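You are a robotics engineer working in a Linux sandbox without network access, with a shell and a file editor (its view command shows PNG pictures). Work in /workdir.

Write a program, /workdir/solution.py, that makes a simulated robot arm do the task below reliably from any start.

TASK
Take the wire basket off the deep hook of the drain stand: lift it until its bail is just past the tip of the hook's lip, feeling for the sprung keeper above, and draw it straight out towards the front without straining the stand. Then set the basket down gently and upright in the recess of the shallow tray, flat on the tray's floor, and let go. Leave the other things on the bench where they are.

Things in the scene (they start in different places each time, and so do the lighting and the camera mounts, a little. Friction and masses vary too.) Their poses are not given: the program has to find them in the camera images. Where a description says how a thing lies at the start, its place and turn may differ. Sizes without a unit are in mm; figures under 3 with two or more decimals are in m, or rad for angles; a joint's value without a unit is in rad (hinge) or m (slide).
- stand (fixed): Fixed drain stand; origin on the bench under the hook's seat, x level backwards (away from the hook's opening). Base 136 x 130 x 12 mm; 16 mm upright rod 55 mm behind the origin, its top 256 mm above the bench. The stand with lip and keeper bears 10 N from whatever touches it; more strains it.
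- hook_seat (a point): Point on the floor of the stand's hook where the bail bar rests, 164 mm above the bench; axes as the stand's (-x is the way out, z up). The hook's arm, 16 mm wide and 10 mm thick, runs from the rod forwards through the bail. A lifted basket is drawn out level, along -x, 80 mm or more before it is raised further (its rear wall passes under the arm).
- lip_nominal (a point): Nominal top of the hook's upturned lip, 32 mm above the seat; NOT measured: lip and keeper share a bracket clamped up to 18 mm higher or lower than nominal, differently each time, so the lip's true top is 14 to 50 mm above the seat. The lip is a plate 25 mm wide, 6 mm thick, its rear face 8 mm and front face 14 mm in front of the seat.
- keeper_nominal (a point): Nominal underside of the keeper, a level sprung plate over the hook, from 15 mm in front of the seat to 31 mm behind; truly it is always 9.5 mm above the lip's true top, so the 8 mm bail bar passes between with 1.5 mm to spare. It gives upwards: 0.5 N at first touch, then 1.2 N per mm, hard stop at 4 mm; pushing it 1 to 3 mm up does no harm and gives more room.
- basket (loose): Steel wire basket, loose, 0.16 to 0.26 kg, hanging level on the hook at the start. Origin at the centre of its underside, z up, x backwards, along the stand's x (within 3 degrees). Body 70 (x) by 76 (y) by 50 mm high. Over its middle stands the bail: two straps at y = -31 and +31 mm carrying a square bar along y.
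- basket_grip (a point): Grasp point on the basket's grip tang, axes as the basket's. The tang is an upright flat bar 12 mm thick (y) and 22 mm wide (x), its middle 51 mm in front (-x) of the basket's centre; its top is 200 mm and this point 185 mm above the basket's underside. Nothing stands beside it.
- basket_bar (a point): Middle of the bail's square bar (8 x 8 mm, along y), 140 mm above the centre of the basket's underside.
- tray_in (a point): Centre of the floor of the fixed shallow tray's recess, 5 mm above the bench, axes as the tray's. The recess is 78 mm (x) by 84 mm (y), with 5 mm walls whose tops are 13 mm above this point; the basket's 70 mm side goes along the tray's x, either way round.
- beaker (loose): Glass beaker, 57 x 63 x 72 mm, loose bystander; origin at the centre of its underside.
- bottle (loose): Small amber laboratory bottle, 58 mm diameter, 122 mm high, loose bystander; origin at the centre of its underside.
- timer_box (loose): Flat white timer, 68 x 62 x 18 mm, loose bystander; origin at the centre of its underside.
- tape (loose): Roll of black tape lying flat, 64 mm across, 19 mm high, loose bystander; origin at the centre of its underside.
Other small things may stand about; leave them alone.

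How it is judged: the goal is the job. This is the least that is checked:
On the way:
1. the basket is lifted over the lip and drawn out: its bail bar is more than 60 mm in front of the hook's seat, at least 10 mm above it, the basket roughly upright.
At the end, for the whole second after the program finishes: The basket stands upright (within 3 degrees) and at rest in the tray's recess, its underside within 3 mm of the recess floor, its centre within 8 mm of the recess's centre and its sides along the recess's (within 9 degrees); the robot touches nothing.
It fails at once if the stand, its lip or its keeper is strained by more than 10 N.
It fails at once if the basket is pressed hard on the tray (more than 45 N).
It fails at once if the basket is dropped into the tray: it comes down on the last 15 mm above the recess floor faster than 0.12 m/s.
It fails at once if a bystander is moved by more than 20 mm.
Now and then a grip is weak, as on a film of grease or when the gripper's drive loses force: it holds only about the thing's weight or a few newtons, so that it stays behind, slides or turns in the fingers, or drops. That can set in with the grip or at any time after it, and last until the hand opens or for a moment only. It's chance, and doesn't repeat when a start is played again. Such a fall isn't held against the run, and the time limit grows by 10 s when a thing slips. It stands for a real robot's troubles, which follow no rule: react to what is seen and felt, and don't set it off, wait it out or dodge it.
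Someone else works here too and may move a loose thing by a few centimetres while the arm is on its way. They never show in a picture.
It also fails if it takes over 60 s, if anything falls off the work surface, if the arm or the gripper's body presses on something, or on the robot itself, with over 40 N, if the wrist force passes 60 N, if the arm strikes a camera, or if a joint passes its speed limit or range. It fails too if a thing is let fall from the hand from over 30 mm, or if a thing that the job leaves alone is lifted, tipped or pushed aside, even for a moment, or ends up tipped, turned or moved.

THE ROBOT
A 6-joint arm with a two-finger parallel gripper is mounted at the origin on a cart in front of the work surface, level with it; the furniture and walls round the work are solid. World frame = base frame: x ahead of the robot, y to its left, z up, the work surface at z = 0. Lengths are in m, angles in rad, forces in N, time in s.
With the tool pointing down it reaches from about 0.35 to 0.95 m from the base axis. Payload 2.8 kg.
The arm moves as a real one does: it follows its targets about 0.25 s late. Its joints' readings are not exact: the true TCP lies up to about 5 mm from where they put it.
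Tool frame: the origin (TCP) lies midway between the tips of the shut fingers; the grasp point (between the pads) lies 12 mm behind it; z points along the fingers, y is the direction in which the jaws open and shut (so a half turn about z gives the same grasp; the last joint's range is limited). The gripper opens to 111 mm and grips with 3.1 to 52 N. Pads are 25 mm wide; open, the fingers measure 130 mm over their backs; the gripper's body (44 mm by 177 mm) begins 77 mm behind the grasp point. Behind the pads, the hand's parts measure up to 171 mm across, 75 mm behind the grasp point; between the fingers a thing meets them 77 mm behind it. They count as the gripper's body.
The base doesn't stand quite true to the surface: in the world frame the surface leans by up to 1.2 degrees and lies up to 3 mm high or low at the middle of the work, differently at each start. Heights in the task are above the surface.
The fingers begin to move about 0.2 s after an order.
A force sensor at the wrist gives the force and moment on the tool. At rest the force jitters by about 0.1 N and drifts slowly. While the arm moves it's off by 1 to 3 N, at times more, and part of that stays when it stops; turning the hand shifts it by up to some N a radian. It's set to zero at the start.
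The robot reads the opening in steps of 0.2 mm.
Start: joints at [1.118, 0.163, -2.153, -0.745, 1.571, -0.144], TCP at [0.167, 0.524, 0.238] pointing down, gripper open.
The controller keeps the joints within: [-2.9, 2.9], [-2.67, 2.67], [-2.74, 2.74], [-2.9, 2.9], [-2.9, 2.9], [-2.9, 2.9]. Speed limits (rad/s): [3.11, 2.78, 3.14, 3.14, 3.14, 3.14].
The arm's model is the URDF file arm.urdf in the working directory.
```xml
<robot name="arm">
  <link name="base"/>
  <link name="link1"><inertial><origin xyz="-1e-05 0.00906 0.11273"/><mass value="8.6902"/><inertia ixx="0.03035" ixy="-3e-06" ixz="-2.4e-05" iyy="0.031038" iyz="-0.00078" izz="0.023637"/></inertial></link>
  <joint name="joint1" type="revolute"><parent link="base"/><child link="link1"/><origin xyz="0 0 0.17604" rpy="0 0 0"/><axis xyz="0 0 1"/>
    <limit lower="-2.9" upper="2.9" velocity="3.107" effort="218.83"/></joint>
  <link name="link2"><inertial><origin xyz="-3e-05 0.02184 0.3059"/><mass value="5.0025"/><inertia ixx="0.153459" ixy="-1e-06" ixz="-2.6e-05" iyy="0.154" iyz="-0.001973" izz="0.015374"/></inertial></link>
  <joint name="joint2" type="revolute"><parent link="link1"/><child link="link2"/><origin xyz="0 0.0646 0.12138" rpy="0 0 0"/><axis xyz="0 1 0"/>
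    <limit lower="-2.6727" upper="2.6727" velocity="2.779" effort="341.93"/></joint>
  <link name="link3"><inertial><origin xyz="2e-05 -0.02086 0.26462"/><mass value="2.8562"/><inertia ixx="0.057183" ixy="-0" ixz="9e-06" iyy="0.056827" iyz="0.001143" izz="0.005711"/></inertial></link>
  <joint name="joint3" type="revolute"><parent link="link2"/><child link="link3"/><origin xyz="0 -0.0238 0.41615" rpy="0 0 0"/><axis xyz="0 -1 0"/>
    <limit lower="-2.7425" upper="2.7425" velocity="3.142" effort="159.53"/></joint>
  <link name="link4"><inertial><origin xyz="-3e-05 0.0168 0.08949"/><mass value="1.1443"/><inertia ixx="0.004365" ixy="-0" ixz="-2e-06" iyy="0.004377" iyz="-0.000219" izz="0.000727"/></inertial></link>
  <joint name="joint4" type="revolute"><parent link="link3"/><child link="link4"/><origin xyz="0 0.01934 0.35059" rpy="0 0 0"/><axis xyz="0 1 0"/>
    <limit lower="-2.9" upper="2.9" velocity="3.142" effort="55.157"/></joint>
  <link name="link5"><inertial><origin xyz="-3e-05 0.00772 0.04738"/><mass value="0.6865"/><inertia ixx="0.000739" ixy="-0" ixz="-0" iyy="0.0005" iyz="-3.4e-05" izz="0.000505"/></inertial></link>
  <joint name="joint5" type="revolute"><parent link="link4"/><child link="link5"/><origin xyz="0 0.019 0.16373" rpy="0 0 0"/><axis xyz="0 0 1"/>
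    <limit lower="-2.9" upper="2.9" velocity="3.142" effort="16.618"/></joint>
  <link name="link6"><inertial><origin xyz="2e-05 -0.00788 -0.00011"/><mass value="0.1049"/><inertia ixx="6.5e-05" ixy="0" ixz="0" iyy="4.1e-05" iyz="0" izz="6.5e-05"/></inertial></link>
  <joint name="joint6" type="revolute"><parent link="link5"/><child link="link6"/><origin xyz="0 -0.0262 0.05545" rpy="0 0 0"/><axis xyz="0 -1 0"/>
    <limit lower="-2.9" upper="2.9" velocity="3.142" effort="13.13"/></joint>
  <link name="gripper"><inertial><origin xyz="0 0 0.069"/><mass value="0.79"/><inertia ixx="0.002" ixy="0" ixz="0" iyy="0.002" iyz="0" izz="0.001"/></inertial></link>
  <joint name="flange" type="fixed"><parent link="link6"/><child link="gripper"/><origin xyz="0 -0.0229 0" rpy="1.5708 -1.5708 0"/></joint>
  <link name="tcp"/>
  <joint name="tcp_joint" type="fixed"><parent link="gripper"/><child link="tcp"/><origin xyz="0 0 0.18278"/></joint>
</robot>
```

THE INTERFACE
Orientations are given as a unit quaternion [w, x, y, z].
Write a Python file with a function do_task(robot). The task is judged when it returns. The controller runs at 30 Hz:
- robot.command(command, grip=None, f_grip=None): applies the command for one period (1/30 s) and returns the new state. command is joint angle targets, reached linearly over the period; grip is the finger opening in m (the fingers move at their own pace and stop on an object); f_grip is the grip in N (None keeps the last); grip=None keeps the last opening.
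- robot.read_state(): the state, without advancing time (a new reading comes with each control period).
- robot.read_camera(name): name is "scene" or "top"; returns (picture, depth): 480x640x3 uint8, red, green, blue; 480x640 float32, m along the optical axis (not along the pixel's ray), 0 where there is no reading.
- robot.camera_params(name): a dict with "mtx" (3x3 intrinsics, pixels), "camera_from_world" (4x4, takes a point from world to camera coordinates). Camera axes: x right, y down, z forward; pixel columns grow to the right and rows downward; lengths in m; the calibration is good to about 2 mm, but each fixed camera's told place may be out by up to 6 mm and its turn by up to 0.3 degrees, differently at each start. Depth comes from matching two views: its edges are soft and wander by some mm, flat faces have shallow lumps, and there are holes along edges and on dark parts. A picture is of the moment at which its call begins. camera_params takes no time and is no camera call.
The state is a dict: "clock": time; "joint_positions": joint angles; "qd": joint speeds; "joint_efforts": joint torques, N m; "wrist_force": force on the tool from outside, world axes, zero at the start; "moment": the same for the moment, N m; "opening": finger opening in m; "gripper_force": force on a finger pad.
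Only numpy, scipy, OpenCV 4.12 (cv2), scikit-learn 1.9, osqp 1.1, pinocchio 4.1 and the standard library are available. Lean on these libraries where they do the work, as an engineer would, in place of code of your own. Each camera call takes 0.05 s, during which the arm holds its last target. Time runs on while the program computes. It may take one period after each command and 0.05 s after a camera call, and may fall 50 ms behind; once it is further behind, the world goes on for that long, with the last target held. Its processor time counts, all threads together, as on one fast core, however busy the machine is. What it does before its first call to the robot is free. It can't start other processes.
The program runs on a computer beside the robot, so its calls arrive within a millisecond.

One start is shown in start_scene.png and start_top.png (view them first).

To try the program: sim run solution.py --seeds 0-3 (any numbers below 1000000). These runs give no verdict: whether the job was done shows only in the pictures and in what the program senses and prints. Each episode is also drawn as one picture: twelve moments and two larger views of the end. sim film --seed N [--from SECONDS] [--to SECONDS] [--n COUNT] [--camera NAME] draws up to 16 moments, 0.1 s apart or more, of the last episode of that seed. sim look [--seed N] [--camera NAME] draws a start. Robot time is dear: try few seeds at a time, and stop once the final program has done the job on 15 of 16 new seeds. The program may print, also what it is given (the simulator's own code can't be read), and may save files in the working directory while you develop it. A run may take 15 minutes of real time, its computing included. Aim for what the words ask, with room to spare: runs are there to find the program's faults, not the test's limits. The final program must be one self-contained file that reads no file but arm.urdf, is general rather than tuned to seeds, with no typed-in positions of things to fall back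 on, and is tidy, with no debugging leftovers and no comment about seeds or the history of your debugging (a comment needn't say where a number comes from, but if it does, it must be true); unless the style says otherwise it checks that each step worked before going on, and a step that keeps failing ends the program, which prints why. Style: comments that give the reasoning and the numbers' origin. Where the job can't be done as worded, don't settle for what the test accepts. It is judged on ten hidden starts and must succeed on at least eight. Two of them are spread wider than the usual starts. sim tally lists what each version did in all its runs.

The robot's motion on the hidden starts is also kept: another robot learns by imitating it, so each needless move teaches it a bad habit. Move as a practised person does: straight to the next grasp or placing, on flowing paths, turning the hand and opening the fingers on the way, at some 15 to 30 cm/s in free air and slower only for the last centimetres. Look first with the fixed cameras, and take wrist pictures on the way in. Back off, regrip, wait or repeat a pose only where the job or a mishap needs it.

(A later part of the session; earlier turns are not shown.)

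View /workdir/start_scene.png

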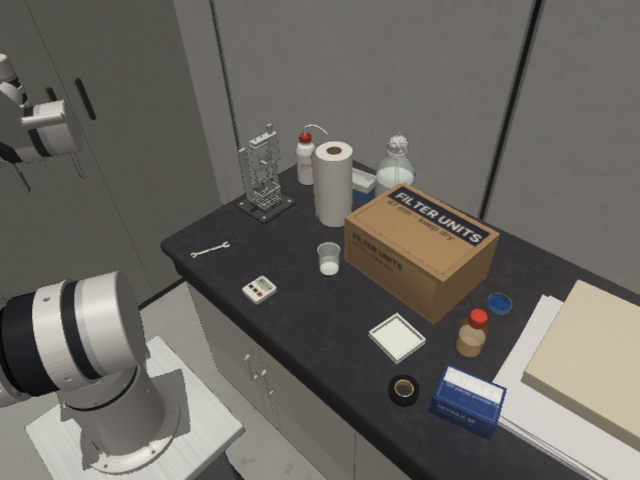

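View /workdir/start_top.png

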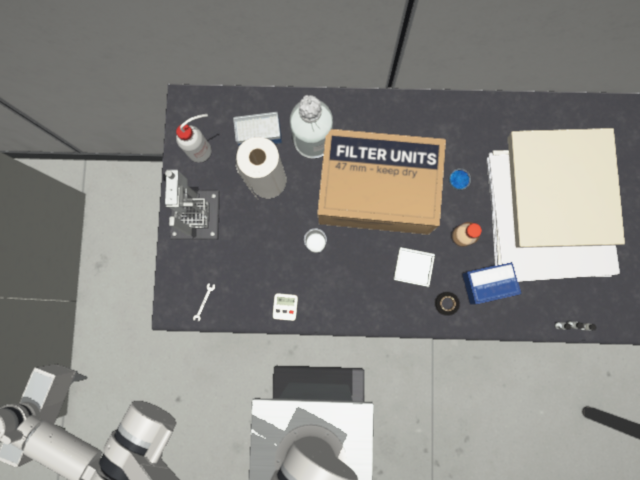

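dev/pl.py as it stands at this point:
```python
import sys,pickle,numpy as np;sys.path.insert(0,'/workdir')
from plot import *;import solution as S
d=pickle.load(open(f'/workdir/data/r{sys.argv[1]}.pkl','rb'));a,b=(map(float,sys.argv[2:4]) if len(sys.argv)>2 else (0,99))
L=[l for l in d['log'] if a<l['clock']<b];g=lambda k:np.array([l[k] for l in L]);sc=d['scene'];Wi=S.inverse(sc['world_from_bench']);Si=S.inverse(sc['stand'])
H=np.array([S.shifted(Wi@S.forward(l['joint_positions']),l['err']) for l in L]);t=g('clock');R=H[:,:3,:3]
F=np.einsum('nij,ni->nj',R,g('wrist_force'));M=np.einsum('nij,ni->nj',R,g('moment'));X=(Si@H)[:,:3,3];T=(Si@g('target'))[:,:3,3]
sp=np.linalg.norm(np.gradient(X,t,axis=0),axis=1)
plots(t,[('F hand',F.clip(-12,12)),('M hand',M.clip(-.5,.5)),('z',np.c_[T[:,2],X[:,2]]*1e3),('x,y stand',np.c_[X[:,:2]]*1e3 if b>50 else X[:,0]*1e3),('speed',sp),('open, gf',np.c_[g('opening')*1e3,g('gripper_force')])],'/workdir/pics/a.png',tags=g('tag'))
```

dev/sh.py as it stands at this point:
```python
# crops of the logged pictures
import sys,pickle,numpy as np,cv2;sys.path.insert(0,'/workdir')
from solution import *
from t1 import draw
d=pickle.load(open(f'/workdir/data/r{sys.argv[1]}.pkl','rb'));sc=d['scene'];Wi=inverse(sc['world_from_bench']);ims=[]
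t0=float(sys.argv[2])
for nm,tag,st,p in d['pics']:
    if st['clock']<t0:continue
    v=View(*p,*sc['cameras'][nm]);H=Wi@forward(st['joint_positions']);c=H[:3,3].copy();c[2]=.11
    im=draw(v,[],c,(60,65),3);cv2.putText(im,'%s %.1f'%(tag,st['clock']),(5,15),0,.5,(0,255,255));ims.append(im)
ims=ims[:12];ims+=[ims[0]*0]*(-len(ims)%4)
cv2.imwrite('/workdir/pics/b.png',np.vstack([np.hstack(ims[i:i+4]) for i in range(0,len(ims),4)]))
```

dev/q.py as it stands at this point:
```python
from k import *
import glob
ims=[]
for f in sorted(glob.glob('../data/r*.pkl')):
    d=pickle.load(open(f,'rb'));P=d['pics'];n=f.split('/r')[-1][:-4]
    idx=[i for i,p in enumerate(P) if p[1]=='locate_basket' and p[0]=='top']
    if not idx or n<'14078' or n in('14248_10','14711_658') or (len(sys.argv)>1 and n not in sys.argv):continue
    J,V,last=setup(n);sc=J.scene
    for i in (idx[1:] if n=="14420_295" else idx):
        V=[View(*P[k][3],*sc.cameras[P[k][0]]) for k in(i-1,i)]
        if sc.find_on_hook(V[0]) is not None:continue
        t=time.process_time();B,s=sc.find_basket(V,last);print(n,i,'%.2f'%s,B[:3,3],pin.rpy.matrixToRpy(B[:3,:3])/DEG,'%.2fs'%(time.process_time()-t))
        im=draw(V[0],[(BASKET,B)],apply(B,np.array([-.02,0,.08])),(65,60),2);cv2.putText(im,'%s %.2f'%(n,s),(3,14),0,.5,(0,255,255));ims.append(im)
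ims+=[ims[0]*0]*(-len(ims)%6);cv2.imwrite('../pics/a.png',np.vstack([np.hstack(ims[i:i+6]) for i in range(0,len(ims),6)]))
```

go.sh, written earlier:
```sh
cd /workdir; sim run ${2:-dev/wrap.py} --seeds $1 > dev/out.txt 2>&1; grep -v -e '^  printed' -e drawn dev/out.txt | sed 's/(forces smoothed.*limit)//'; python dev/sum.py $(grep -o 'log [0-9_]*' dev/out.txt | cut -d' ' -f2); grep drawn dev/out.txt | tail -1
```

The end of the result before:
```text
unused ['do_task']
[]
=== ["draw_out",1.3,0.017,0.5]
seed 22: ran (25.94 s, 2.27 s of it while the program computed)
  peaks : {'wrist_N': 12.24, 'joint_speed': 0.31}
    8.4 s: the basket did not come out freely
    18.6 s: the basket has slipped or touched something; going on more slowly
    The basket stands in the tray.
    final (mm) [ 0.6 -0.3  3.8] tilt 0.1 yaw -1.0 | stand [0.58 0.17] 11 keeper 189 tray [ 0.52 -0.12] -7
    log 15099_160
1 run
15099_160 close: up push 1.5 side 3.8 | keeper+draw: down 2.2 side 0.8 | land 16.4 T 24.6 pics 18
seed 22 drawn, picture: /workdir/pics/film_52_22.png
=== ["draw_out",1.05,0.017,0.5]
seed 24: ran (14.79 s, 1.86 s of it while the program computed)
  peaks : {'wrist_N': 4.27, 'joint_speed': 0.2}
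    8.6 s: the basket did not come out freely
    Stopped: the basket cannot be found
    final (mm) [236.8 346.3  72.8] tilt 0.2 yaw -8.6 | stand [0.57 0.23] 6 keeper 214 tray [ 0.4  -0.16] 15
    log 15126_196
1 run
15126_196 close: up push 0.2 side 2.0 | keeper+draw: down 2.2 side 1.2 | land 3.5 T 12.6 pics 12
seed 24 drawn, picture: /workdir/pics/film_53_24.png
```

```bash
cd /workdir/dev; python pl.py 15099_160 13 25; cp ../pics/a.png ../pics/c.png; python sh.py 15126_196 8;  OMP_NUM_THREADS=1 OPENBLAS_NUM_THREADS=1 python q.py 15126_196
```

View /workdir/pics/b.png

View /workdir/pics/c.png

```text
15126_196 9 0.74 [0.54 0.22 0.04] [ 87.45 -41.26 -93.37] 0.73s
15126_196 11 0.61 [0.35 0.24 0.04] [-92.12 -45.13 -93.47] 0.63s
```

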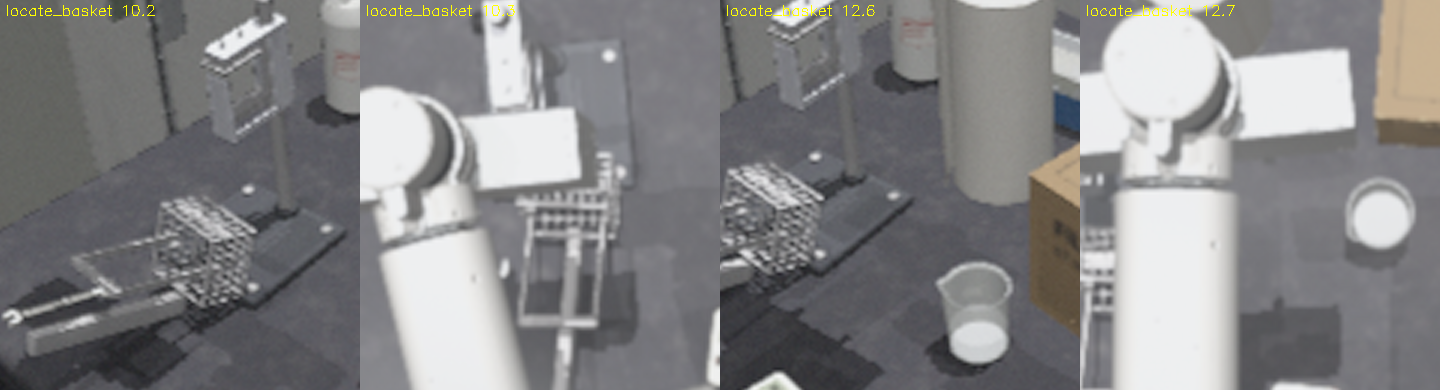

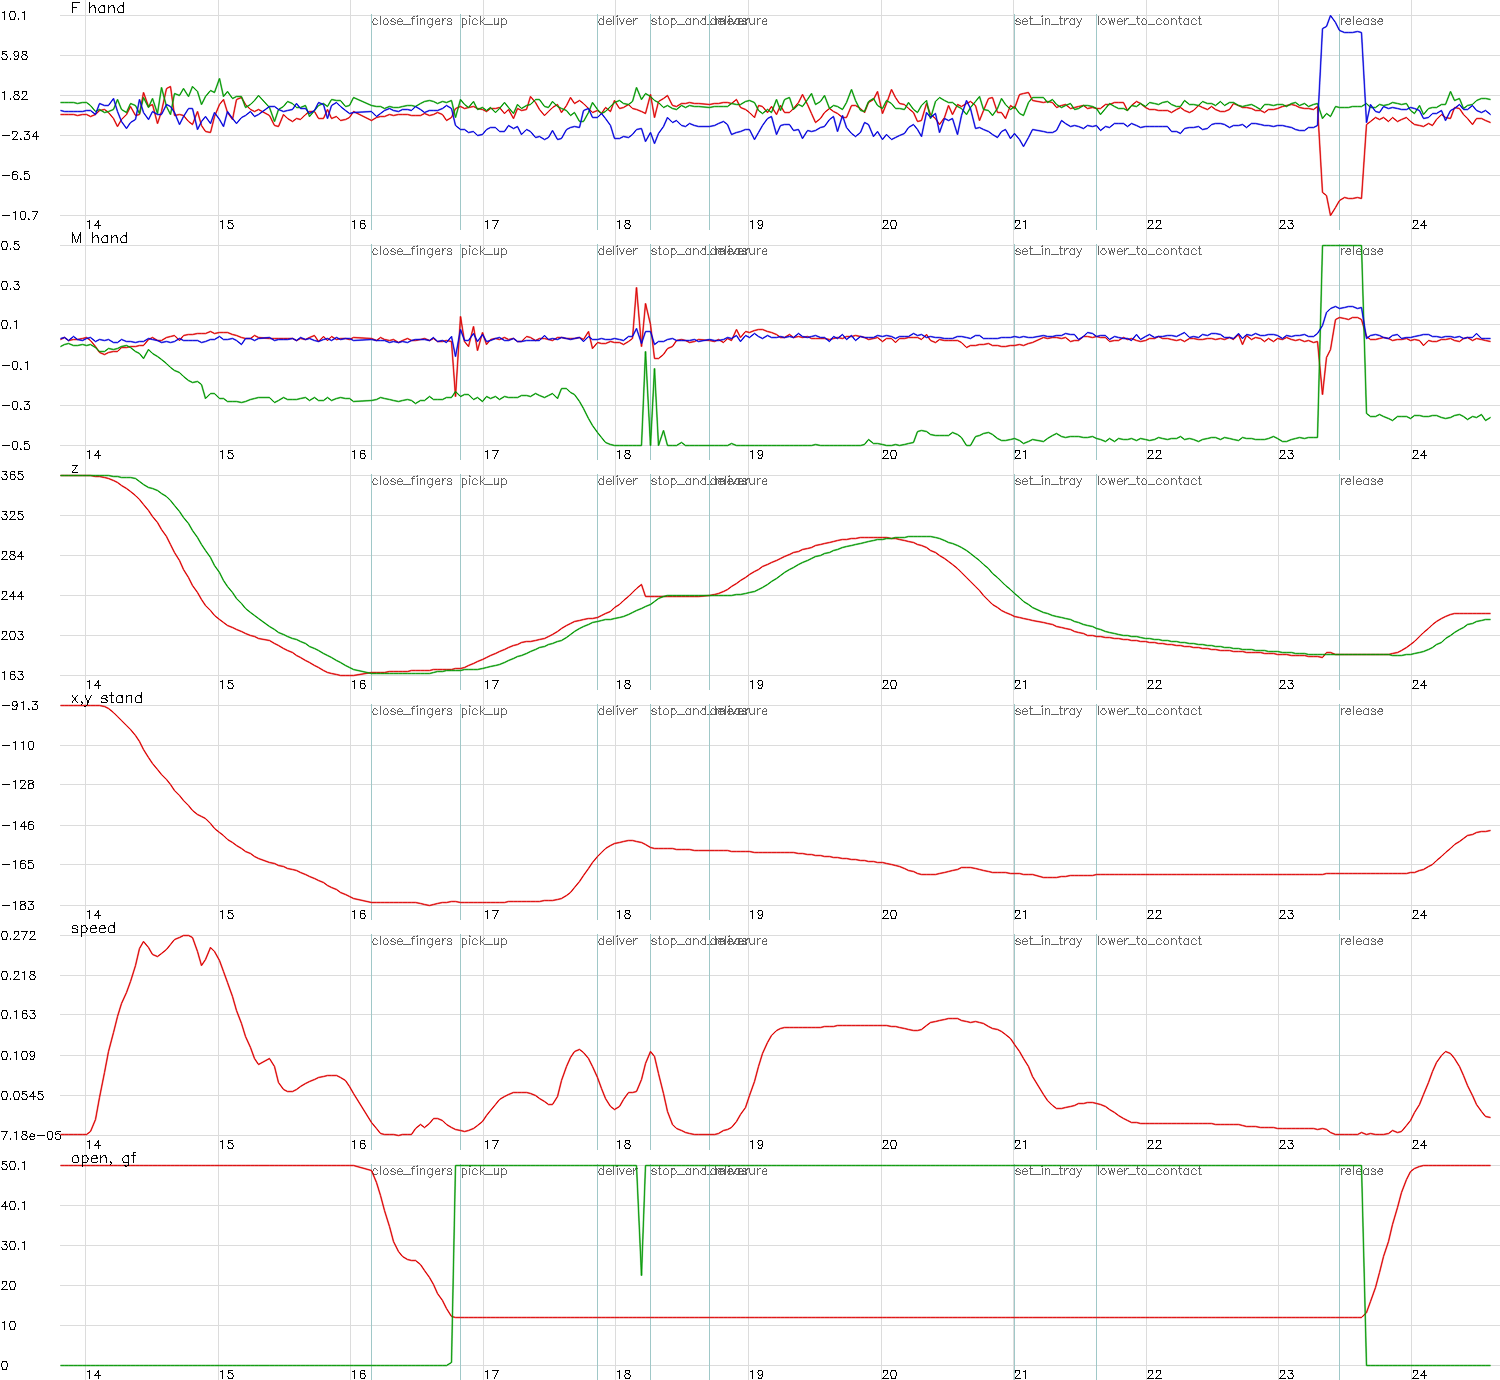

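```bash
cd /workdir && cat solution.py
```

```bash
cd /workdir && cat dev/go.sh && cat dev/wrap.py && sim tally | tail -30
```

```text
"""Take the wire basket off the drain stand's hook and set it down in the tray.

1. Both fixed cameras find the bench, the stand, the basket and the tray.
2. On the way in, the scene camera measures the gripper's body.  Hand and
   target are then known in the same picture, so the errors of the camera's
   place and of the joint readings cancel.
3. The basket is lifted until the keeper is felt, then drawn out level.
4. It is carried past the bystanders, measured again over the tray, and
   lowered until the floor is felt.
After a slip the basket is put down or looked for, and taken afresh.

Poses are 4x4 matrices in the bench frame: the world frame levelled to the
bench as the scene camera sees it.  The hand frame has its origin at the TCP,
z up (against the fingers) and y along the jaws' travel.  Units are m, rad, N
and s; shapes are given in mm.  Sizes come from the task's description unless
marked "measured", which means taken from camera pictures or logged motion.
"""
import itertools
from collections import deque

import cv2
import numpy as np
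import pinocchio as pin
from scipy.spatial.transform import Rotation
from sklearn.cluster import DBSCAN

MM = 1e-3
DEG = np.pi / 180
PERIOD = 1 / 30
UP = np.array([0.0, 0.0, 1.0])

SEAT_Z = 164 * MM
HANGING_Z = SEAT_Z - 136 * MM      # the bar's underside is 136 mm above the basket's
TANG_X, TANG_TOP = -51 * MM, 200 * MM
BAR, BAR_HALF = np.array([0, 0, 140 * MM]), 4 * MM
TRAY_FLOOR, TRAY_RIM = 5 * MM, 18 * MM
STAND_BASE_Z = 12 * MM
BRACKET_OVER_KEEPER = 15.5 * MM    # measured: bracket's top as seen, minus the keeper as felt


class Failure(Exception):
    """The job cannot go on; the message says why."""


class Mishap(Exception):
    """A step went wrong in a way that a fresh grasp may mend."""


# ---------------------------------------------------------------- geometry

def pose(xyz=(0, 0, 0), yaw=0.0, pitch=0.0, roll=0.0):
    T = np.eye(4)
    T[:3, :3] = pin.rpy.rpyToMatrix(float(roll), float(pitch), float(yaw))
    T[:3, 3] = xyz
    return T


def pose_stack(rotation_vectors, shifts, about=np.zeros(3)):
    """Poses that turn about a common point and then shift."""
    T = np.tile(np.eye(4), (len(shifts), 1, 1))
    T[:, :3, :3] = Rotation.from_rotvec(rotation_vectors).as_matrix()
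    T[:, :3, 3] = shifts + about - T[:, :3, :3] @ about
    return T


def inverse(T):
    return np.linalg.inv(T)


def apply(T, points):
    """Transform points by one pose, or by each of a stack of poses."""
    if T.ndim == 2:
        return points @ T[:3, :3].T + T[:3, 3]
    return points @ T[:, :3, :3].transpose(0, 2, 1) + T[:, None, :3, 3]


def shifted(T, by):
    return pose(by) @ T


def yaw_of(T):
    return np.arctan2(T[1, 0], T[0, 0])


def tilt_of(T):
    return np.arccos(np.clip(T[2, 2], -1, 1))


def levelled(T):
    """T turned upright about its origin by the shortest way."""
    axis = np.cross(T[:3, 2], UP)
    level = T.copy()
    level[:3, :3] = pin.exp3(axis / (np.linalg.norm(axis) + 1e-12) * tilt_of(T)) @ T[:3, :3]
    return level


def turn_between(A, B):
    """The rotation vector, in A's axes, that turns pose A to pose B."""
    return pin.log3(A[:3, :3].T @ B[:3, :3])


def wrapped(angle, period=2 * np.pi):
    return (angle + period / 2) % period - period / 2


def lattice(*axes):
    return np.array(list(itertools.product(*axes)), float)


class Shape:
    """A union of boxes, sampled along its edges.

    Each box is (x0, x1, y0, y1, z0, z1, spacing of the samples), in mm.
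    """

    def __init__(self, boxes):
        boxes = np.array(boxes, float) * MM
        self.boxes = boxes[:, :6].reshape(-1, 3, 2)
        points, normals = [], []
        for (box, spacing), axis in itertools.product(zip(self.boxes, boxes[:, 6]), range(3)):
            low, high = box[axis]
            count = int((high - low) / spacing + 0.4)
            across = np.delete(np.eye(3), axis, axis=0)
            for sides, k in itertools.product(itertools.product((-1, 1), repeat=2), range(count)):
                faces = across * np.array(sides)[:, None]
                point = box.mean(1) + faces.sum(0) * np.ptp(box, axis=1) / 2
                point[axis] = low + (k + 0.5) * (high - low) / count
                points.append(point)
                normals.append(faces)
        self.points, self.normals = np.array(points), np.array(normals)

    def edges_seen(self, view, T):
        """Visible edge samples: point, direction, and the way to the brighter side (or zero).

        The light comes from above, so a face that looks up is brighter than what borders it.
        """
        ray = apply(inverse(T), view.eye()) - self.points
        inner = self.boxes + [0.1 * MM, -0.1 * MM]
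        t = (inner - self.points[:, None, :, None]) / (ray[:, None, :, None] + 1e-12)
        enter = np.minimum(t[..., 0], t[..., 1]).max(2)
        leave = np.maximum(t[..., 0], t[..., 1]).min(2)
        free = ~((leave > enter) & (leave > 0)).any(1)
        normals = self.normals[free]
        looks_up = normals @ T[2, :3] > 0.75
        brighter = -(looks_up[..., None] * normals[:, ::-1]).sum(1)
        return self.points[free], np.cross(normals[:, 0], normals[:, 1]), brighter


def basket_shape(tang_top):
    """Tang, bar, straps and rim; the tang's foot and the thin parts' sections are measured.

    The bar is sampled densely: unlike the rim it cannot be mistaken for the next wire down.
    """
    return Shape([(-62, -40, -6, 6, 40, tang_top, 7), (-4, 4, -33, 33, 136, 144, 3),
                  (-4, 4, -32.5, -29.5, 50, 136, 10), (-4, 4, 29.5, 32.5, 50, 136, 10),
                  (-35, -32, -38, 38, 47, 50, 9), (32, 35, -38, 38, 47, 50, 9),
                  (-35, 35, -38, -35, 47, 50, 9), (-35, 35, 35, 38, 47, 50, 9)])


def stand_shape(bracket_top):
    """Base plate and bracket; the bracket's outline and the plate's place are measured."""
    top = bracket_top / MM
    return Shape([(-65, 71, -65, 65, 0, 12, 5), (-11, 71, -14, 14, top - 5, top, 5)])


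BASKET = basket_shape(200)
HELD_BASKET = basket_shape(160)    # the fingers hide the rest of the tang
TRAY = Shape([(-44, 44, -47, 47, 0, 18, 5)])

# Points and normals on the flat faces of the gripper's body (44 x 177 mm, from
# 89 mm above the TCP up to the flange), clear of the soft edges and the wrist.
BODY_FACES = (
    [(lattice([22 * s], range(-78, 79, 6), range(105, 176, 6)), (s, 0, 0)) for s in (-1, 1)]
    + [(lattice(range(-14, 15, 4), [88.5 * s], range(105, 176, 5)), (0, s, 0)) for s in (-1, 1)]
    + [(lattice(range(-14, 15, 4), np.arange(44, 81, 4) * s, [182.8]), (0, 0, 1)) for s in (-1, 1)])
BODY_POINTS = np.vstack([p for p, _ in BODY_FACES]) * MM
BODY_NORMALS = np.vstack([np.tile(n, (len(p), 1)) for p, n in BODY_FACES]).astype(float)


# ------------------------------------------------------------------ vision

class View:
    """One picture with its depth; T takes bench coordinates to the camera's."""

    def __init__(self, picture, depth, K, T):
        self.picture, self.depth, self.K, self.T = picture.astype(np.float32), depth, K, T

    def eye(self):
        return inverse(self.T)[:3, 3]

    def project(self, points):
        c = points @ self.T[:3, :3].T + self.T[:3, 3]
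        return c[..., :2] / c[..., 2:] * np.diag(self.K)[:2] + self.K[:2, 2], c[..., 2]

    def depth_at(self, pixels):
        rows, columns = self.depth.shape
        u, v = np.rint(pixels[..., 0]).astype(int), np.rint(pixels[..., 1]).astype(int)
        inside = (u >= 0) & (u < columns) & (v >= 0) & (v < rows)
        return np.where(inside, self.depth[v % rows, u % columns], 0)

    def cloud(self, stride=1):
        """A point for each pixel, NaN where there is no reading."""
        d = self.depth[::stride, ::stride]
        d = np.where(d > 0, d, np.nan)
        v, u = np.ogrid[:self.depth.shape[0]:stride, :self.depth.shape[1]:stride]
        K = self.K
        rays = np.dstack([(u - K[0, 2]) / K[0, 0] * d, (v - K[1, 2]) / K[1, 1] * d, d])
        return apply(inverse(self.T), rays.reshape(-1, 3)).reshape(rays.shape)


WORK_MIDDLE = np.array([0.6, 0.0, 0.0])    # middle of the arm's reach


def bench_plane(view):
    """The bench's slopes in x and y and its height at WORK_MIDDLE, by trimmed least squares."""
    p = view.cloud(stride=3).reshape(-1, 3) - WORK_MIDDLE
    p = p[(np.abs(p) < [0.28, 0.45, 0.025]).all(1)]
    if len(p) < 500:
        raise Failure("the bench is not in view")
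    A = np.c_[p[:, :2], np.ones(len(p))]
    near = np.ones(len(p), bool)
    for tolerance in np.array([10, 7, 5, 4, 4, 4]) * MM:
        plane = np.linalg.lstsq(A[near], p[near, 2], rcond=None)[0]
        near = np.abs(A @ plane - p[:, 2]) < tolerance
    return plane


def plane_frame(plane):
    """World-from-bench pose for a plane as bench_plane gives it."""
    return pose(WORK_MIDDLE + plane[2] * UP, pitch=-plane[0], roll=plane[1]) @ pose(-WORK_MIDDLE)


def edge_misfit(view, points, directions, brighter, T, reach):
    """Jacobian, distance in pixels and weight from each model edge sample to a picture edge."""
    pixels, z = view.project(apply(T, points))
    slopes = np.stack([view.project(apply(T, points + MM * e))[0] - pixels for e in np.eye(3)], 1) / MM
    along = np.einsum("na,nap->np", directions, slopes)
    along /= np.linalg.norm(along, axis=1, keepdims=True) + 1e-9
    across = along[:, ::-1] * [1, -1]
    gradient = np.einsum("nap,np->na", slopes, across)

    # Colour across the edge in half pixels, averaged over 5 pixels along it against noise and wires.
    s = np.arange(-reach - 1, reach + 1.1, 0.5)
    line = pixels[:, None] + s[:, None] * across[:, None]
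    colour = sum(cv2.remap(view.picture, (line + k * along[:, None]).astype(np.float32), None,
                           cv2.INTER_LINEAR) for k in range(-2, 3)) / 5
    change = colour[:, 2:] - colour[:, :-2]
    wrong_way = change.sum(2) * (gradient * brighter).sum(1, keepdims=True) < 0
    contrast = np.linalg.norm(change, axis=2) * np.where(wrong_way, 0.05, 1)
    left, middle, right = contrast[:, :-2], contrast[:, 1:-1], contrast[:, 2:]
    s = s[2:-2]
    peaks = (middle >= left) & (middle > right)
    best = (peaks * np.sqrt(middle) * np.exp(-(s / reach) ** 2)).argmax(1)
    a, b, c = (g[np.arange(len(points)), best] for g in (left, middle, right))
    distance = s[best] + np.clip(0.25 * (a - c) / np.minimum(a - 2 * b + c, -1e-6), -0.5, 0.5)

    # Edges of under 10 grey levels count little, those behind something else not at all.
    seen = view.depth_at(pixels)
    weight = peaks.any(1) * b ** 2 / (b ** 2 + 10 ** 2) * ((seen == 0) | (seen > z - 30 * MM))
    return np.c_[gradient, np.cross(points, gradient)], distance, weight


def refine(start, spread, terms, scales):
    """Robust Gauss-Newton fit of a pose, coarse to fine.

    terms(T, scale) yields (Jacobian, residual, weight).  spread is the prior's
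    standard deviation along and about start's own axes; zero fixes a freedom.
    """
    prior = np.diag(np.maximum(spread, 1e-6) ** -2.0)
    change, T = np.zeros(6), start
    for scale in scales:
        H, g = prior.copy(), -prior @ change
        for J, residual, weight in terms(T, scale):
            H += J.T * weight @ J
            g += J.T * weight @ residual
        change += np.linalg.solve(H, g)
        T = start @ pin.SE3(pin.exp3(change[3:]), change[:3]).homogeneous
    return T


def fit_edges(views, shape, start, spread, reaches=(3, 3, 2, 2, 1.5, 1.5)):
    """Fit a shape to the colour edges, which unlike the depth's edges are sharp.

    Returns the pose and the share of the model's edges found within 0.7 pixel.
    """
    edges = [shape.edges_seen(view, start) for view in views]
    found = {}

    def terms(T, reach):
        for view, samples in zip(views, edges):
            J, distance, weight = edge_misfit(view, *samples, T, reach)
            found[view] = np.mean(weight * (np.abs(distance) < 0.7))
            yield J, distance, weight / (1 + (distance / (0.4 * reach)) ** 2)

    return refine(start, spread, terms, reaches), np.mean(list(found.values()))


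def around(T, reach, step):
    """Copies of a pose on a level grid (reach and step in mm)."""
    ticks = range(-reach, reach + 1, step)
    shifts = lattice(ticks, ticks, [0]) * MM
    return pose_stack(0 * shifts, shifts) @ T


def best_fit(views, shape, starts, spread):
    """Try each start briefly and finish the three most promising."""
    trials = sorted((fit_edges(views, shape, T, spread, (3, 2, 1.5)) for T in starts), key=lambda fit: -fit[1])
    return max((fit_edges(views, shape, T, spread) for T, _ in trials[:3]), key=lambda fit: fit[1])


def spreads(x, y, z, roll, pitch, yaw):
    """A prior for refine, from mm and degrees."""
    return np.array([x * MM, y * MM, z * MM, roll * DEG, pitch * DEG, yaw * DEG])


def fit_hand(view, start):
    """The hand's pose from the depth of the gripper's body, or None if too little of it shows."""
    support = []

    def terms(T, gate):
        ray = BODY_POINTS - apply(inverse(T), view.eye())
        height = (ray * BODY_NORMALS).sum(1)
        pixels, z = view.project(apply(T, BODY_POINTS))
        distance = height * (view.depth_at(pixels) / z - 1)
        use = (height < -0.15 * np.linalg.norm(ray, axis=1)) & (np.abs(distance) < gate)
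        normals, distance = BODY_NORMALS[use], distance[use]
        support.append(len(distance))
        weight = (4 * MM) ** -2 / (1 + (4 * distance / gate) ** 2)
        yield np.c_[normals, np.cross(BODY_POINTS[use], normals)], distance, weight

    # The joint readings give the hand's turn better than so small a face can.
    T = refine(start, spreads(5, 5, 5, 0.15, 0.15, 0.3), terms, np.array([25, 18, 12, 8, 8]) * MM)
    return T if support[-1] > 100 else None


class HeightMap:
    """The highest point in each 4 mm cell of the bench within the arm's reach."""
    CELL = 4 * MM
    CORNER = np.array([0.24, -0.68])
    SIZE = (180, 340)

    def __init__(self, points):
        self.z = np.zeros(self.SIZE, np.float32)
        self.add(points)

    def cells(self, points):
        index = np.rint((points[..., :2] - self.CORNER) / self.CELL).astype(int)
        return tuple(np.clip(index[..., k], 0, self.SIZE[k] - 1) for k in (0, 1))

    def within(self, points):
        inside = (points[:, :2] > self.CORNER) & (points[:, :2] < self.CORNER + self.CELL * np.array(self.SIZE))
        return points[inside.all(1)]

    def add(self, points):
        points = self.within(points)
        np.maximum.at(self.z, self.cells(points), points[:, 2].astype(np.float32))

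    def grown(self, margin):
        size = 2 * round(margin / self.CELL) + 1
        return cv2.dilate(self.z, cv2.getStructuringElement(cv2.MORPH_ELLIPSE, (size, size)))

    def distance_from_edge(self, points):
        """For each cell, how far it lies inside the outline of the points seen at bench height."""
        bench = np.zeros(self.SIZE, np.uint8)
        i, j = self.cells(self.within(points[np.abs(points[:, 2]) < 5 * MM]))
        bench[i, j] = 1
< truncated lines 367-1168 >
....arm, -self.scene.stand[:3, 0]
        start, behind = arm.target[:3, 3], self.bar_on_stand(self.held())[0]
        points = line(start, start + (DRAW_LENGTH + behind) * out)
        s = arc_lengths(points)
        points[:, 2] += np.clip((KEEPER_PRESS - pressed) / KEEPER_RATE, -2 * MM, MM) * ease(s / (4 * MM))
        # The bar reaches the lip 4 mm before the seat and is clear of the keeper at 19 mm.
        limit = np.minimum(0.01 + 3 * s, np.interp(s - behind, np.array([8, 20, 48]) * MM, [0.02, 0.04, 0.12]))

        def trouble():
            # These limits leave room under the stand's 10 N for the force to rise while braking.
            load = arm.force(2) - hanging
            if self.on_hook(self.held()):
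                return load @ out < -3 or load[2] < -6 or self.grip_lost()
            return load @ out < -5 or not self.gripping()

        if not arm.follow(arm.course(points, limit, end_speed=0.12), until=trouble):
            return
        self.stop_and_measure()
        if not self.gripping() or self.on_hook(self.held()) or self.lowest_point() < STAND_BASE_Z + 4 * MM:
            raise Mishap("the basket did not come out freely")
        self.report("the basket has slipped, but is past the lip")
        if arm.follow(arm.course(line(arm.target[:3, 3], points[-1]), 0.04), until=trouble):
            raise Mishap("the basket caught on the way out")

    def feel_for_keeper(self):
        """Creep up until the keeper pushes back; returns the wrist force of the free-hanging basket.

        The sensor's offset wanders in motion, so each reading is compared with those just before.
        """
        arm = self.arm
        for tick in itertools.count():
            arm.step(shifted(arm.target, FEEL_SPEED * PERIOD * UP))
            hanging = arm.usual(20)[:3]
            pressed = hanging[2] - arm.force(2)[2]
            # The keeper is seen to within 3 mm (measured); far below that, a light push is noise.
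            if pressed > (1.1 if self.bar_top() > self.scene.keeper_z - 5 * MM else 2.2):
                more = (KEEPER_PRESS - pressed) / KEEPER_RATE
                arm.step(shifted(arm.target, ((arm.hand() - arm.target)[2, 3] + more) * UP))
                arm.hold(0.1)
                return hanging
            if self.grip_lost() or tick > 10 and self.grip_moment(15) < LEAST_MOMENT / 2:
                raise Mishap("the basket has slipped in the fingers")
            if self.bar_top() > self.scene.keeper_z + 7 * MM:
                raise Mishap("the keeper was not felt")

    # -- off the bench, after a fall

    def plan_righting(self, basket, in_hand):
        """Hand poses that turn the basket upright, on the spot if the arm's reach allows; or None."""
        for drift in (0, 0.03, 0.06, 0.09, 0.12):
            baskets = righting(basket, drift)
            hands = baskets @ inverse(in_hand)
            if ((drift == 0 or all(self.height_over_things(B) > 3 * MM for B in baskets[::4]))
                    and all(self.clearance(T) > 3 * MM for T in hands[::4])):
                return hands
        return None

    def pick_up(self):
        """Lift the basket off whatever it stands or lies on, and turn it upright."""
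        arm, stand = self.arm, self.scene.stand
        x, y, _ = (inverse(stand) @ self.basket)[:3, 3]
        under_hook = -DRAW_LENGTH < x < 0 and abs(y) < 60 * MM
        here = arm.target[:3, 3]
        up = here + (12 * MM if under_hook else LIFT_OFF) * UP
        before = arm.force(4)
        points = bezier([here, up, up, up - under_hook * (DRAW_LENGTH + x) * stand[:3, 0]])
        if arm.follow(arm.course(points, 0.06), until=lambda: np.linalg.norm(arm.force(2) - before) > 6):
            raise Mishap("the basket is caught")
        if tilt_of(self.held()) > 6 * DEG:
            poses = self.plan_righting(arm.target @ self.in_hand, self.in_hand)
            if poses is None:
                raise Mishap("there is no room to turn the basket upright")
            arm.follow(arm.swing(poses, 0.2))
        if not self.gripping():
            raise Mishap("the basket has slipped out of the fingers")

    # -- to the tray

    def deliver(self, from_hook):
        """Carry the basket to the tray and set it down; one that has only turned in the jaws is taken on."""
        arm = self.arm
        lead = -20 * MM * self.scene.stand[:3, 0] if from_hook else 30 * MM * UP
        slipped = False

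        def trouble():
            bumped = np.linalg.norm(arm.force(2) - arm.force(8, ago=4)) > 7    # motion alone gives about 4 N
            return bumped or (not self.gripping() if slipped else self.grip_lost())

        for _ in range(3):
            goal = self.hover_pose(HOVER_Z)
            course = arm.course(self.plan_carry(goal, lead), 0.15 if slipped else FREE_SPEED, 0.04, facing=goal)
            if not arm.follow(course, until=trouble):
                self.set_in_tray()
                return
            if not self.gripping():
                raise Mishap("the basket has dropped")
            self.stop_and_measure()
            if not self.gripping() or self.height_over_things(self.held()) < 4 * MM:
                raise Mishap("the basket has come down on the way")
            self.report("the basket has slipped or touched something; going on more slowly")
            lead, slipped = 20 * MM * UP, True
        raise Mishap("the basket keeps catching on the way")

    def hover_pose(self, z):
        """The hand's pose that puts the basket's lowest edge at height z, where it is to land.

        A basket that has swung in the jaws may be hanging loose, and then would not
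        follow a turn of the hand; it keeps its lean until it has landed.
        """
        hand = self.over_tray(self.in_hand, z)
        return hand @ self.in_hand @ self.leaning(1.0) @ inverse(self.in_hand)

    def leaning(self, share):
        """The basket's pose relative to its upright one, with a share of its present lean on its low edge."""
        basket = self.arm.target @ self.in_hand
        lean = tilt_of(basket)
        if lean < 6 * DEG:
            return np.eye(4)
        downhill = np.r_[-basket[2, :2], 0] / np.sin(lean)
        # The low side overhangs the tray's wall, so it lands a little further in.
        inwards = -0.6 * (TRAY_RIM - TRAY_FLOOR) * np.tan(min(share * lean, 25 * DEG)) * downhill
        turn = share * turn_between(levelled(basket), basket)
        return pose_stack(turn[None], inwards[None], downhill * [35 * MM, 38 * MM, 0])[0]

    def plan_carry(self, goal, lead):
        """The shortest smooth hand path to goal that keeps basket and hand clear of the obstacles.

        lead is the direction, times a length, in which the path must set off.
        """
        arm, heights = self.arm, self.scene.heights
        start, end = arm.target[:3, 3], goal[:3, 3]
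        aside = np.cross(UP, end - start)
        way = np.linspace(0, 1, 30)
        turns = pose_stack(np.outer(turn_share(way), turn_between(arm.target, goal)), np.zeros((len(way), 3)))
        carried = apply(turns, np.vstack([apply(self.in_hand, BASKET_SWEEP), BODY_SWEEP])) @ arm.target[:3, :3].T
        # Thin rims such as the beaker's read up to 28 mm too low (measured).
        # The wider margin is for things that get moved after the last look.
        margins = [(z + np.clip(z - 20 * MM, 0, 28 * MM), weight)
                   for z, weight in ((heights.grown(14 * MM), 300), (heights.grown(44 * MM), 25))]

        def route(bow, lift):
            cruise = end[2] + 15 * MM + lift
            first, last = (np.r_[(p + bow * aside)[:2], cruise] for p in (start + lead, end))
            return bezier([start, start + lead, (2 * first + last) / 3, (first + 2 * last) / 3,
                           np.r_[end[:2], cruise], end], count=50)

        def cost(points):
            s = arc_lengths(points)
            path = np.stack([np.interp(way * s[-1], s, column) for column in points.T], 1)
            swept = path[:, None] + carried
            cells = heights.cells(swept)
            crowding = sum(weight * (z[cells] + 18 * MM - swept[..., 2]).max(1).clip(0, 20 * MM).mean()
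                           for z, weight in margins)
            # Well inside the bench's edge, a basket that drops stays on the bench.
            near_edge = (0.12 - self.scene.edge_distance[cells]).clip(0)[:, :len(BASKET_SWEEP)].mean()
            return s[-1] + crowding + 8 * near_edge

        options = lattice(np.arange(-3, 4) * 0.12, [0, 0.02, 0.045, 0.075, 0.11, 0.16, 0.24])
        return min((route(bow, lift) for bow, lift in options), key=cost)

    def set_in_tray(self):
        arm = self.arm
        arm.follow(arm.straight(-6 * MM * UP, 0.04, end_speed=0.03))
        for _ in range(4):
            self.in_hand = self.measure_in_hand(steer=True)
            goal = self.hover_pose(TRAY_RIM + 5 * MM)
            here = arm.target[:3, 3]
            over = np.r_[goal[:2, 3], max(here[2] - 8 * MM, goal[2, 3] + 4 * MM)]
            arm.follow(arm.course(bezier([here, over, goal[:3, 3]]), 0.04, end_speed=0.015, facing=goal))
            if tilt_of(goal @ self.in_hand) > 3 * DEG:
                self.land_leaning()
            if not self.lower_to_contact(TRAY_FLOOR - 20 * MM):
                raise Mishap("the basket was not felt to land")
            z = self.held()[2, 3]
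            if z < (TRAY_FLOOR + TRAY_RIM) / 2:
                return
            self.report("the basket landed on the tray's wall; moving it off that side")
            self.aim -= 3 * MM * self.side_of_contact()
            arm.take_up_friction(UP)
            arm.hold(0.2)
            arm.follow(arm.straight(14 * MM * UP, 0.04))
            arm.hold(LAG)
            arm.take_up_friction(-UP)
            arm.hold(0.1)
        raise Mishap("the basket keeps landing on the tray's wall")

    def side_of_contact(self):
        """The level direction from the basket's middle to where the wrist says it is borne."""
        arm, basket = self.arm, self.held()
        load = arm.wrench(2) - arm.usual(30)
        force, moment = load[:3], load[3:]
        # The sensor's moment is about the flange; follow the force's line down to the underside.
        on_line = apply(arm.hand(), FLANGE) + np.cross(force, moment) / (force @ force)
        side = on_line + force * (basket[2, 3] - on_line[2]) / force[2] - basket[:3, 3]
        return side / np.linalg.norm(side)

    def land_leaning(self):
        """Bring the low edge to the tray's floor and roll the basket flat about it."""
        self.lower_to_contact(TRAY_FLOOR + MM)
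        flat = self.arm.target @ self.in_hand @ inverse(self.leaning(1.0))
        poses = [flat @ self.leaning(share) @ inverse(self.in_hand) for share in np.linspace(1, 0, 20)]
        self.arm.follow(self.arm.swing(poses, 0.06))
        self.arm.hold(LAG)

    def lower_to_contact(self, lowest):
        """Sink until the basket is felt to land (True) or its underside would be at `lowest` (False).

        Meeting the tray's wall at 20 mm/s has given 40 N of the 45 allowed (measured), hence 15.
        """
        arm = self.arm
        while self.gripping():
            z = apply(arm.target @ self.in_hand, HULL)[:, 2].min()
            if z < lowest:
                break
            speed = np.interp(z - TRAY_FLOOR, [2 * MM, 6 * MM], [0.009, 0.015])
            arm.step(shifted(arm.target, -speed * PERIOD * UP))
            free = arm.usual(30)[2]
            if arm.force(1)[2] > free + 2.3:
                # Pulling the target back as far again for a moment stops the hand sooner.
                arm.brake(coast=-1.0)
                arm.step()
                arm.brake()
                if arm.force(2)[2] > free + 1.4:    # still borne, so it was no mere jolt
                    return True
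        return False

    # -- letting go

    def stop_and_measure(self):
        """Let the basket come to rest, and see how it hangs if it is still between the jaws."""
        self.arm.hold(0.4)
        if self.in_hand is not None and self.gripping():
            self.in_hand = self.measure_in_hand(margin=0.04)

    def height_over_things(self, basket):
        points, heights = apply(basket, BASKET_SWEEP), self.scene.heights
        return (points[:, 2] - heights.z[heights.cells(points)]).min()

    def make_safe(self):
        """After a mishap, set a basket that is still held on the hook or on what is under it."""
        arm = self.arm
        self.stop_and_measure()
        if self.in_hand is None or not self.gripping():
            return
        x, y, z = self.bar_on_stand(self.held())
        if np.hypot(x, y) > 0.11:    # clear of the stand's base
            arm.take_up_friction(-UP)
            self.lower_to_contact(-15 * MM)
            return
        # The stand bears little, so the basket is let go just short of it.  A light grip
        # still carries the basket but lets it turn, should it meet the stand early.
        arm.step(f_grip=GRIP_FORCE / 4)
        if self.on_hook(self.held()):
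            if x < -3 * MM and z > SEAT_Z + 12 * MM:
                self.guarded_move((2 * MM - x) * self.scene.stand[:3, 0])    # back over the seat
            drop = self.bar_on_stand(self.held())[2] - BAR_HALF - SEAT_Z
        else:
            drop = self.lowest_point() - STAND_BASE_Z
        if drop > 4 * MM:
            self.guarded_move(-(drop - 2 * MM) * UP)

    def guarded_move(self, by):
        """A slow straight move that ends at the first 1.5 N against it."""
        arm, direction = self.arm, by / np.linalg.norm(by)
        arm.take_up_friction(direction)
        arm.hold(0.25)
        start = arm.target[:3, 3]

        def resisted():
            # The first 3 mm only let the keeper down again.
            moved = (arm.hand()[:3, 3] - start) @ direction
            return (arm.force(6, ago=4) - arm.force(2)) @ direction > (1.5 if moved > 3 * MM else 4)

        arm.follow(arm.straight(by, 0.015), until=resisted)
        arm.hold(LAG)

    def release(self):
        """Open the fingers and draw them off the tang."""
        arm = self.arm
        if self.in_hand is not None:
            self.basket, self.in_hand = self.held(), None
        axis = arm.target[:3, 2]
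        arm.step(grip=self.thickness + JAW_ROOM)
        arm.take_up_friction(axis)
        for _ in range(30):
            arm.step()
            if arm.state["opening"] > self.thickness + 12 * MM:
                break
        else:
            raise Failure("the fingers do not open")
        here = arm.target[:3, 3]
        depth = (apply(self.basket, np.array([TANG_X, 0, TANG_TOP])) - here) @ axis
        off = here + np.clip(depth + 18 * MM, 2 * MM, 70 * MM) * axis
        arm.follow(arm.course(bezier([here, off, np.r_[off[:2], max(off[2], TANG_TOP + 25 * MM)]]), 0.15))
        arm.hold(LAG)


def do_task(robot):
    try:
        Job(robot).run()
    except Failure as failure:
        print("Stopped:", failure)
    else:
        print("The basket stands in the tray.")
```

```text
cd /workdir; sim run ${2:-dev/wrap.py} --seeds $1 > dev/out.txt 2>&1; grep -v -e '^  printed' -e drawn dev/out.txt | sed 's/(forces smoothed.*limit)//'; python dev/sum.py $(grep -o 'log [0-9_]*' dev/out.txt | cut -d' ' -f2); grep drawn dev/out.txt | tail -1
# logging wrapper round solution.py (development only)
import sys,pickle,os,numpy as np,time,importlib.util
spec=importlib.util.spec_from_file_location('solution','/workdir/solution.py');S=importlib.util.module_from_spec(spec);spec.loader.exec_module(S)
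class Log:
    def __init__(s,r): s.r=r;s.log=[];s.pics=[];s.job=None
    def tag(s):
        f=sys._getframe(2)
        while f and not isinstance(f.f_locals.get('self'),S.Job): f=f.f_back
        if f: s.job=f.f_locals['self']
        return f.f_code.co_name if f else ''
    def camera_params(s,n): return s.r.camera_params(n)
    def read_state(s): return s.r.read_state()
    def read_camera(s,n):
        st=s.r.read_state();p=s.r.read_camera(n);s.pics.append((n,s.tag(),st,p));return p
    def hook(s,q,k): return k
    def command(s,q,**k):
        t=s.tag();k=s.hook(t,k);st=s.r.command(q,**k);a=s.job.arm
        s.log.append(dict(st,cmd=q,tag=t,target=a.target,err=a.error_applied.copy(),in_hand=s.job.in_hand));return st
def run(L):
    try: S.do_task(L)
    finally:
        J=L.job
        if J is not None and hasattr(J,'basket'):
            T=S.inverse(J.scene.tray)@J.basket;print('final (mm)',(T[:3,3]*1e3).round(1),'tilt %.1f yaw %.1f'%(S.tilt_of(T)/S.DEG,S.wrapped(S.yaw_of(T),np.pi)/S.DEG),'| stand',J.scene.stand[:2,3].round(2),'%.0f'%(S.yaw_of(J.scene.stand)/S.DEG),'keeper %.0f'%(J.scene.keeper_z*1e3),'tray',J.scene.tray[:2,3].round(2),'%.0f'%(S.wrapped(S.yaw_of(J.scene.tray),np.pi)/S.DEG))
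        sc=getattr(L.job,'scene',None);name='%d_%d'%(time.time()%1e5,os.getpid()%1000)
        pickle.dump(dict(log=L.log,pics=L.pics,scene={k:v for k,v in vars(sc).items() if k not in('robot','heights')} if sc else None,par={n:L.camera_params(n) for n in('scene','top')}),open(f'/workdir/data/r{name}.pkl','wb'));print('log',name)
def do_task(robot): run(Log(robot))
version 1, dev/grab.py: 12 runs, on seeds 0-11; peak wrist force 0 N, highest fall 0 mm, largest shift of a thing to be left alone 0 mm
version 2, dev/exp1.py: 2 runs, on seeds 0-1; peak wrist force 22 N, highest fall 0 mm, largest shift of a thing to be left alone 0 mm
version 3, dev/wrap.py: 6 runs, on seeds 0-5; peak wrist force 18 N, highest fall 0 mm, largest shift of a thing to be left alone 0 mm
version 4, dev/fault.py: 3 runs, on seeds 6-8; peak wrist force 12 N, highest fall 34 mm, largest shift of a thing to be left alone 0 mm
version 5, dev/fault.py: 4 runs, on seeds 6,9-11; peak wrist force 22 N, highest fall 586 mm, largest shift of a thing to be left alone 0 mm
version 6, dev/fault.py: 3 runs, on seeds 12-14; peak wrist force 4 N, highest fall 73 mm, largest shift of a thing to be left alone 18 mm
version 7, dev/fault.py: 12 runs, on seeds 12-15,20-24; peak wrist force 15 N, highest fall 84 mm, largest shift of a thing to be left alone 18 mm
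version 8, dev/tray_err.py: 3 runs, on seeds 16-18; peak wrist force 36 N, highest fall 0 mm, largest shift of a thing to be left alone 0 mm
version 9, dev/wrap.py: 8 runs, on seeds 100-107; peak wrist force 42 N, highest fall 0 mm, largest shift of a thing to be left alone 0 mm
The program as it stands hasn't run.
```

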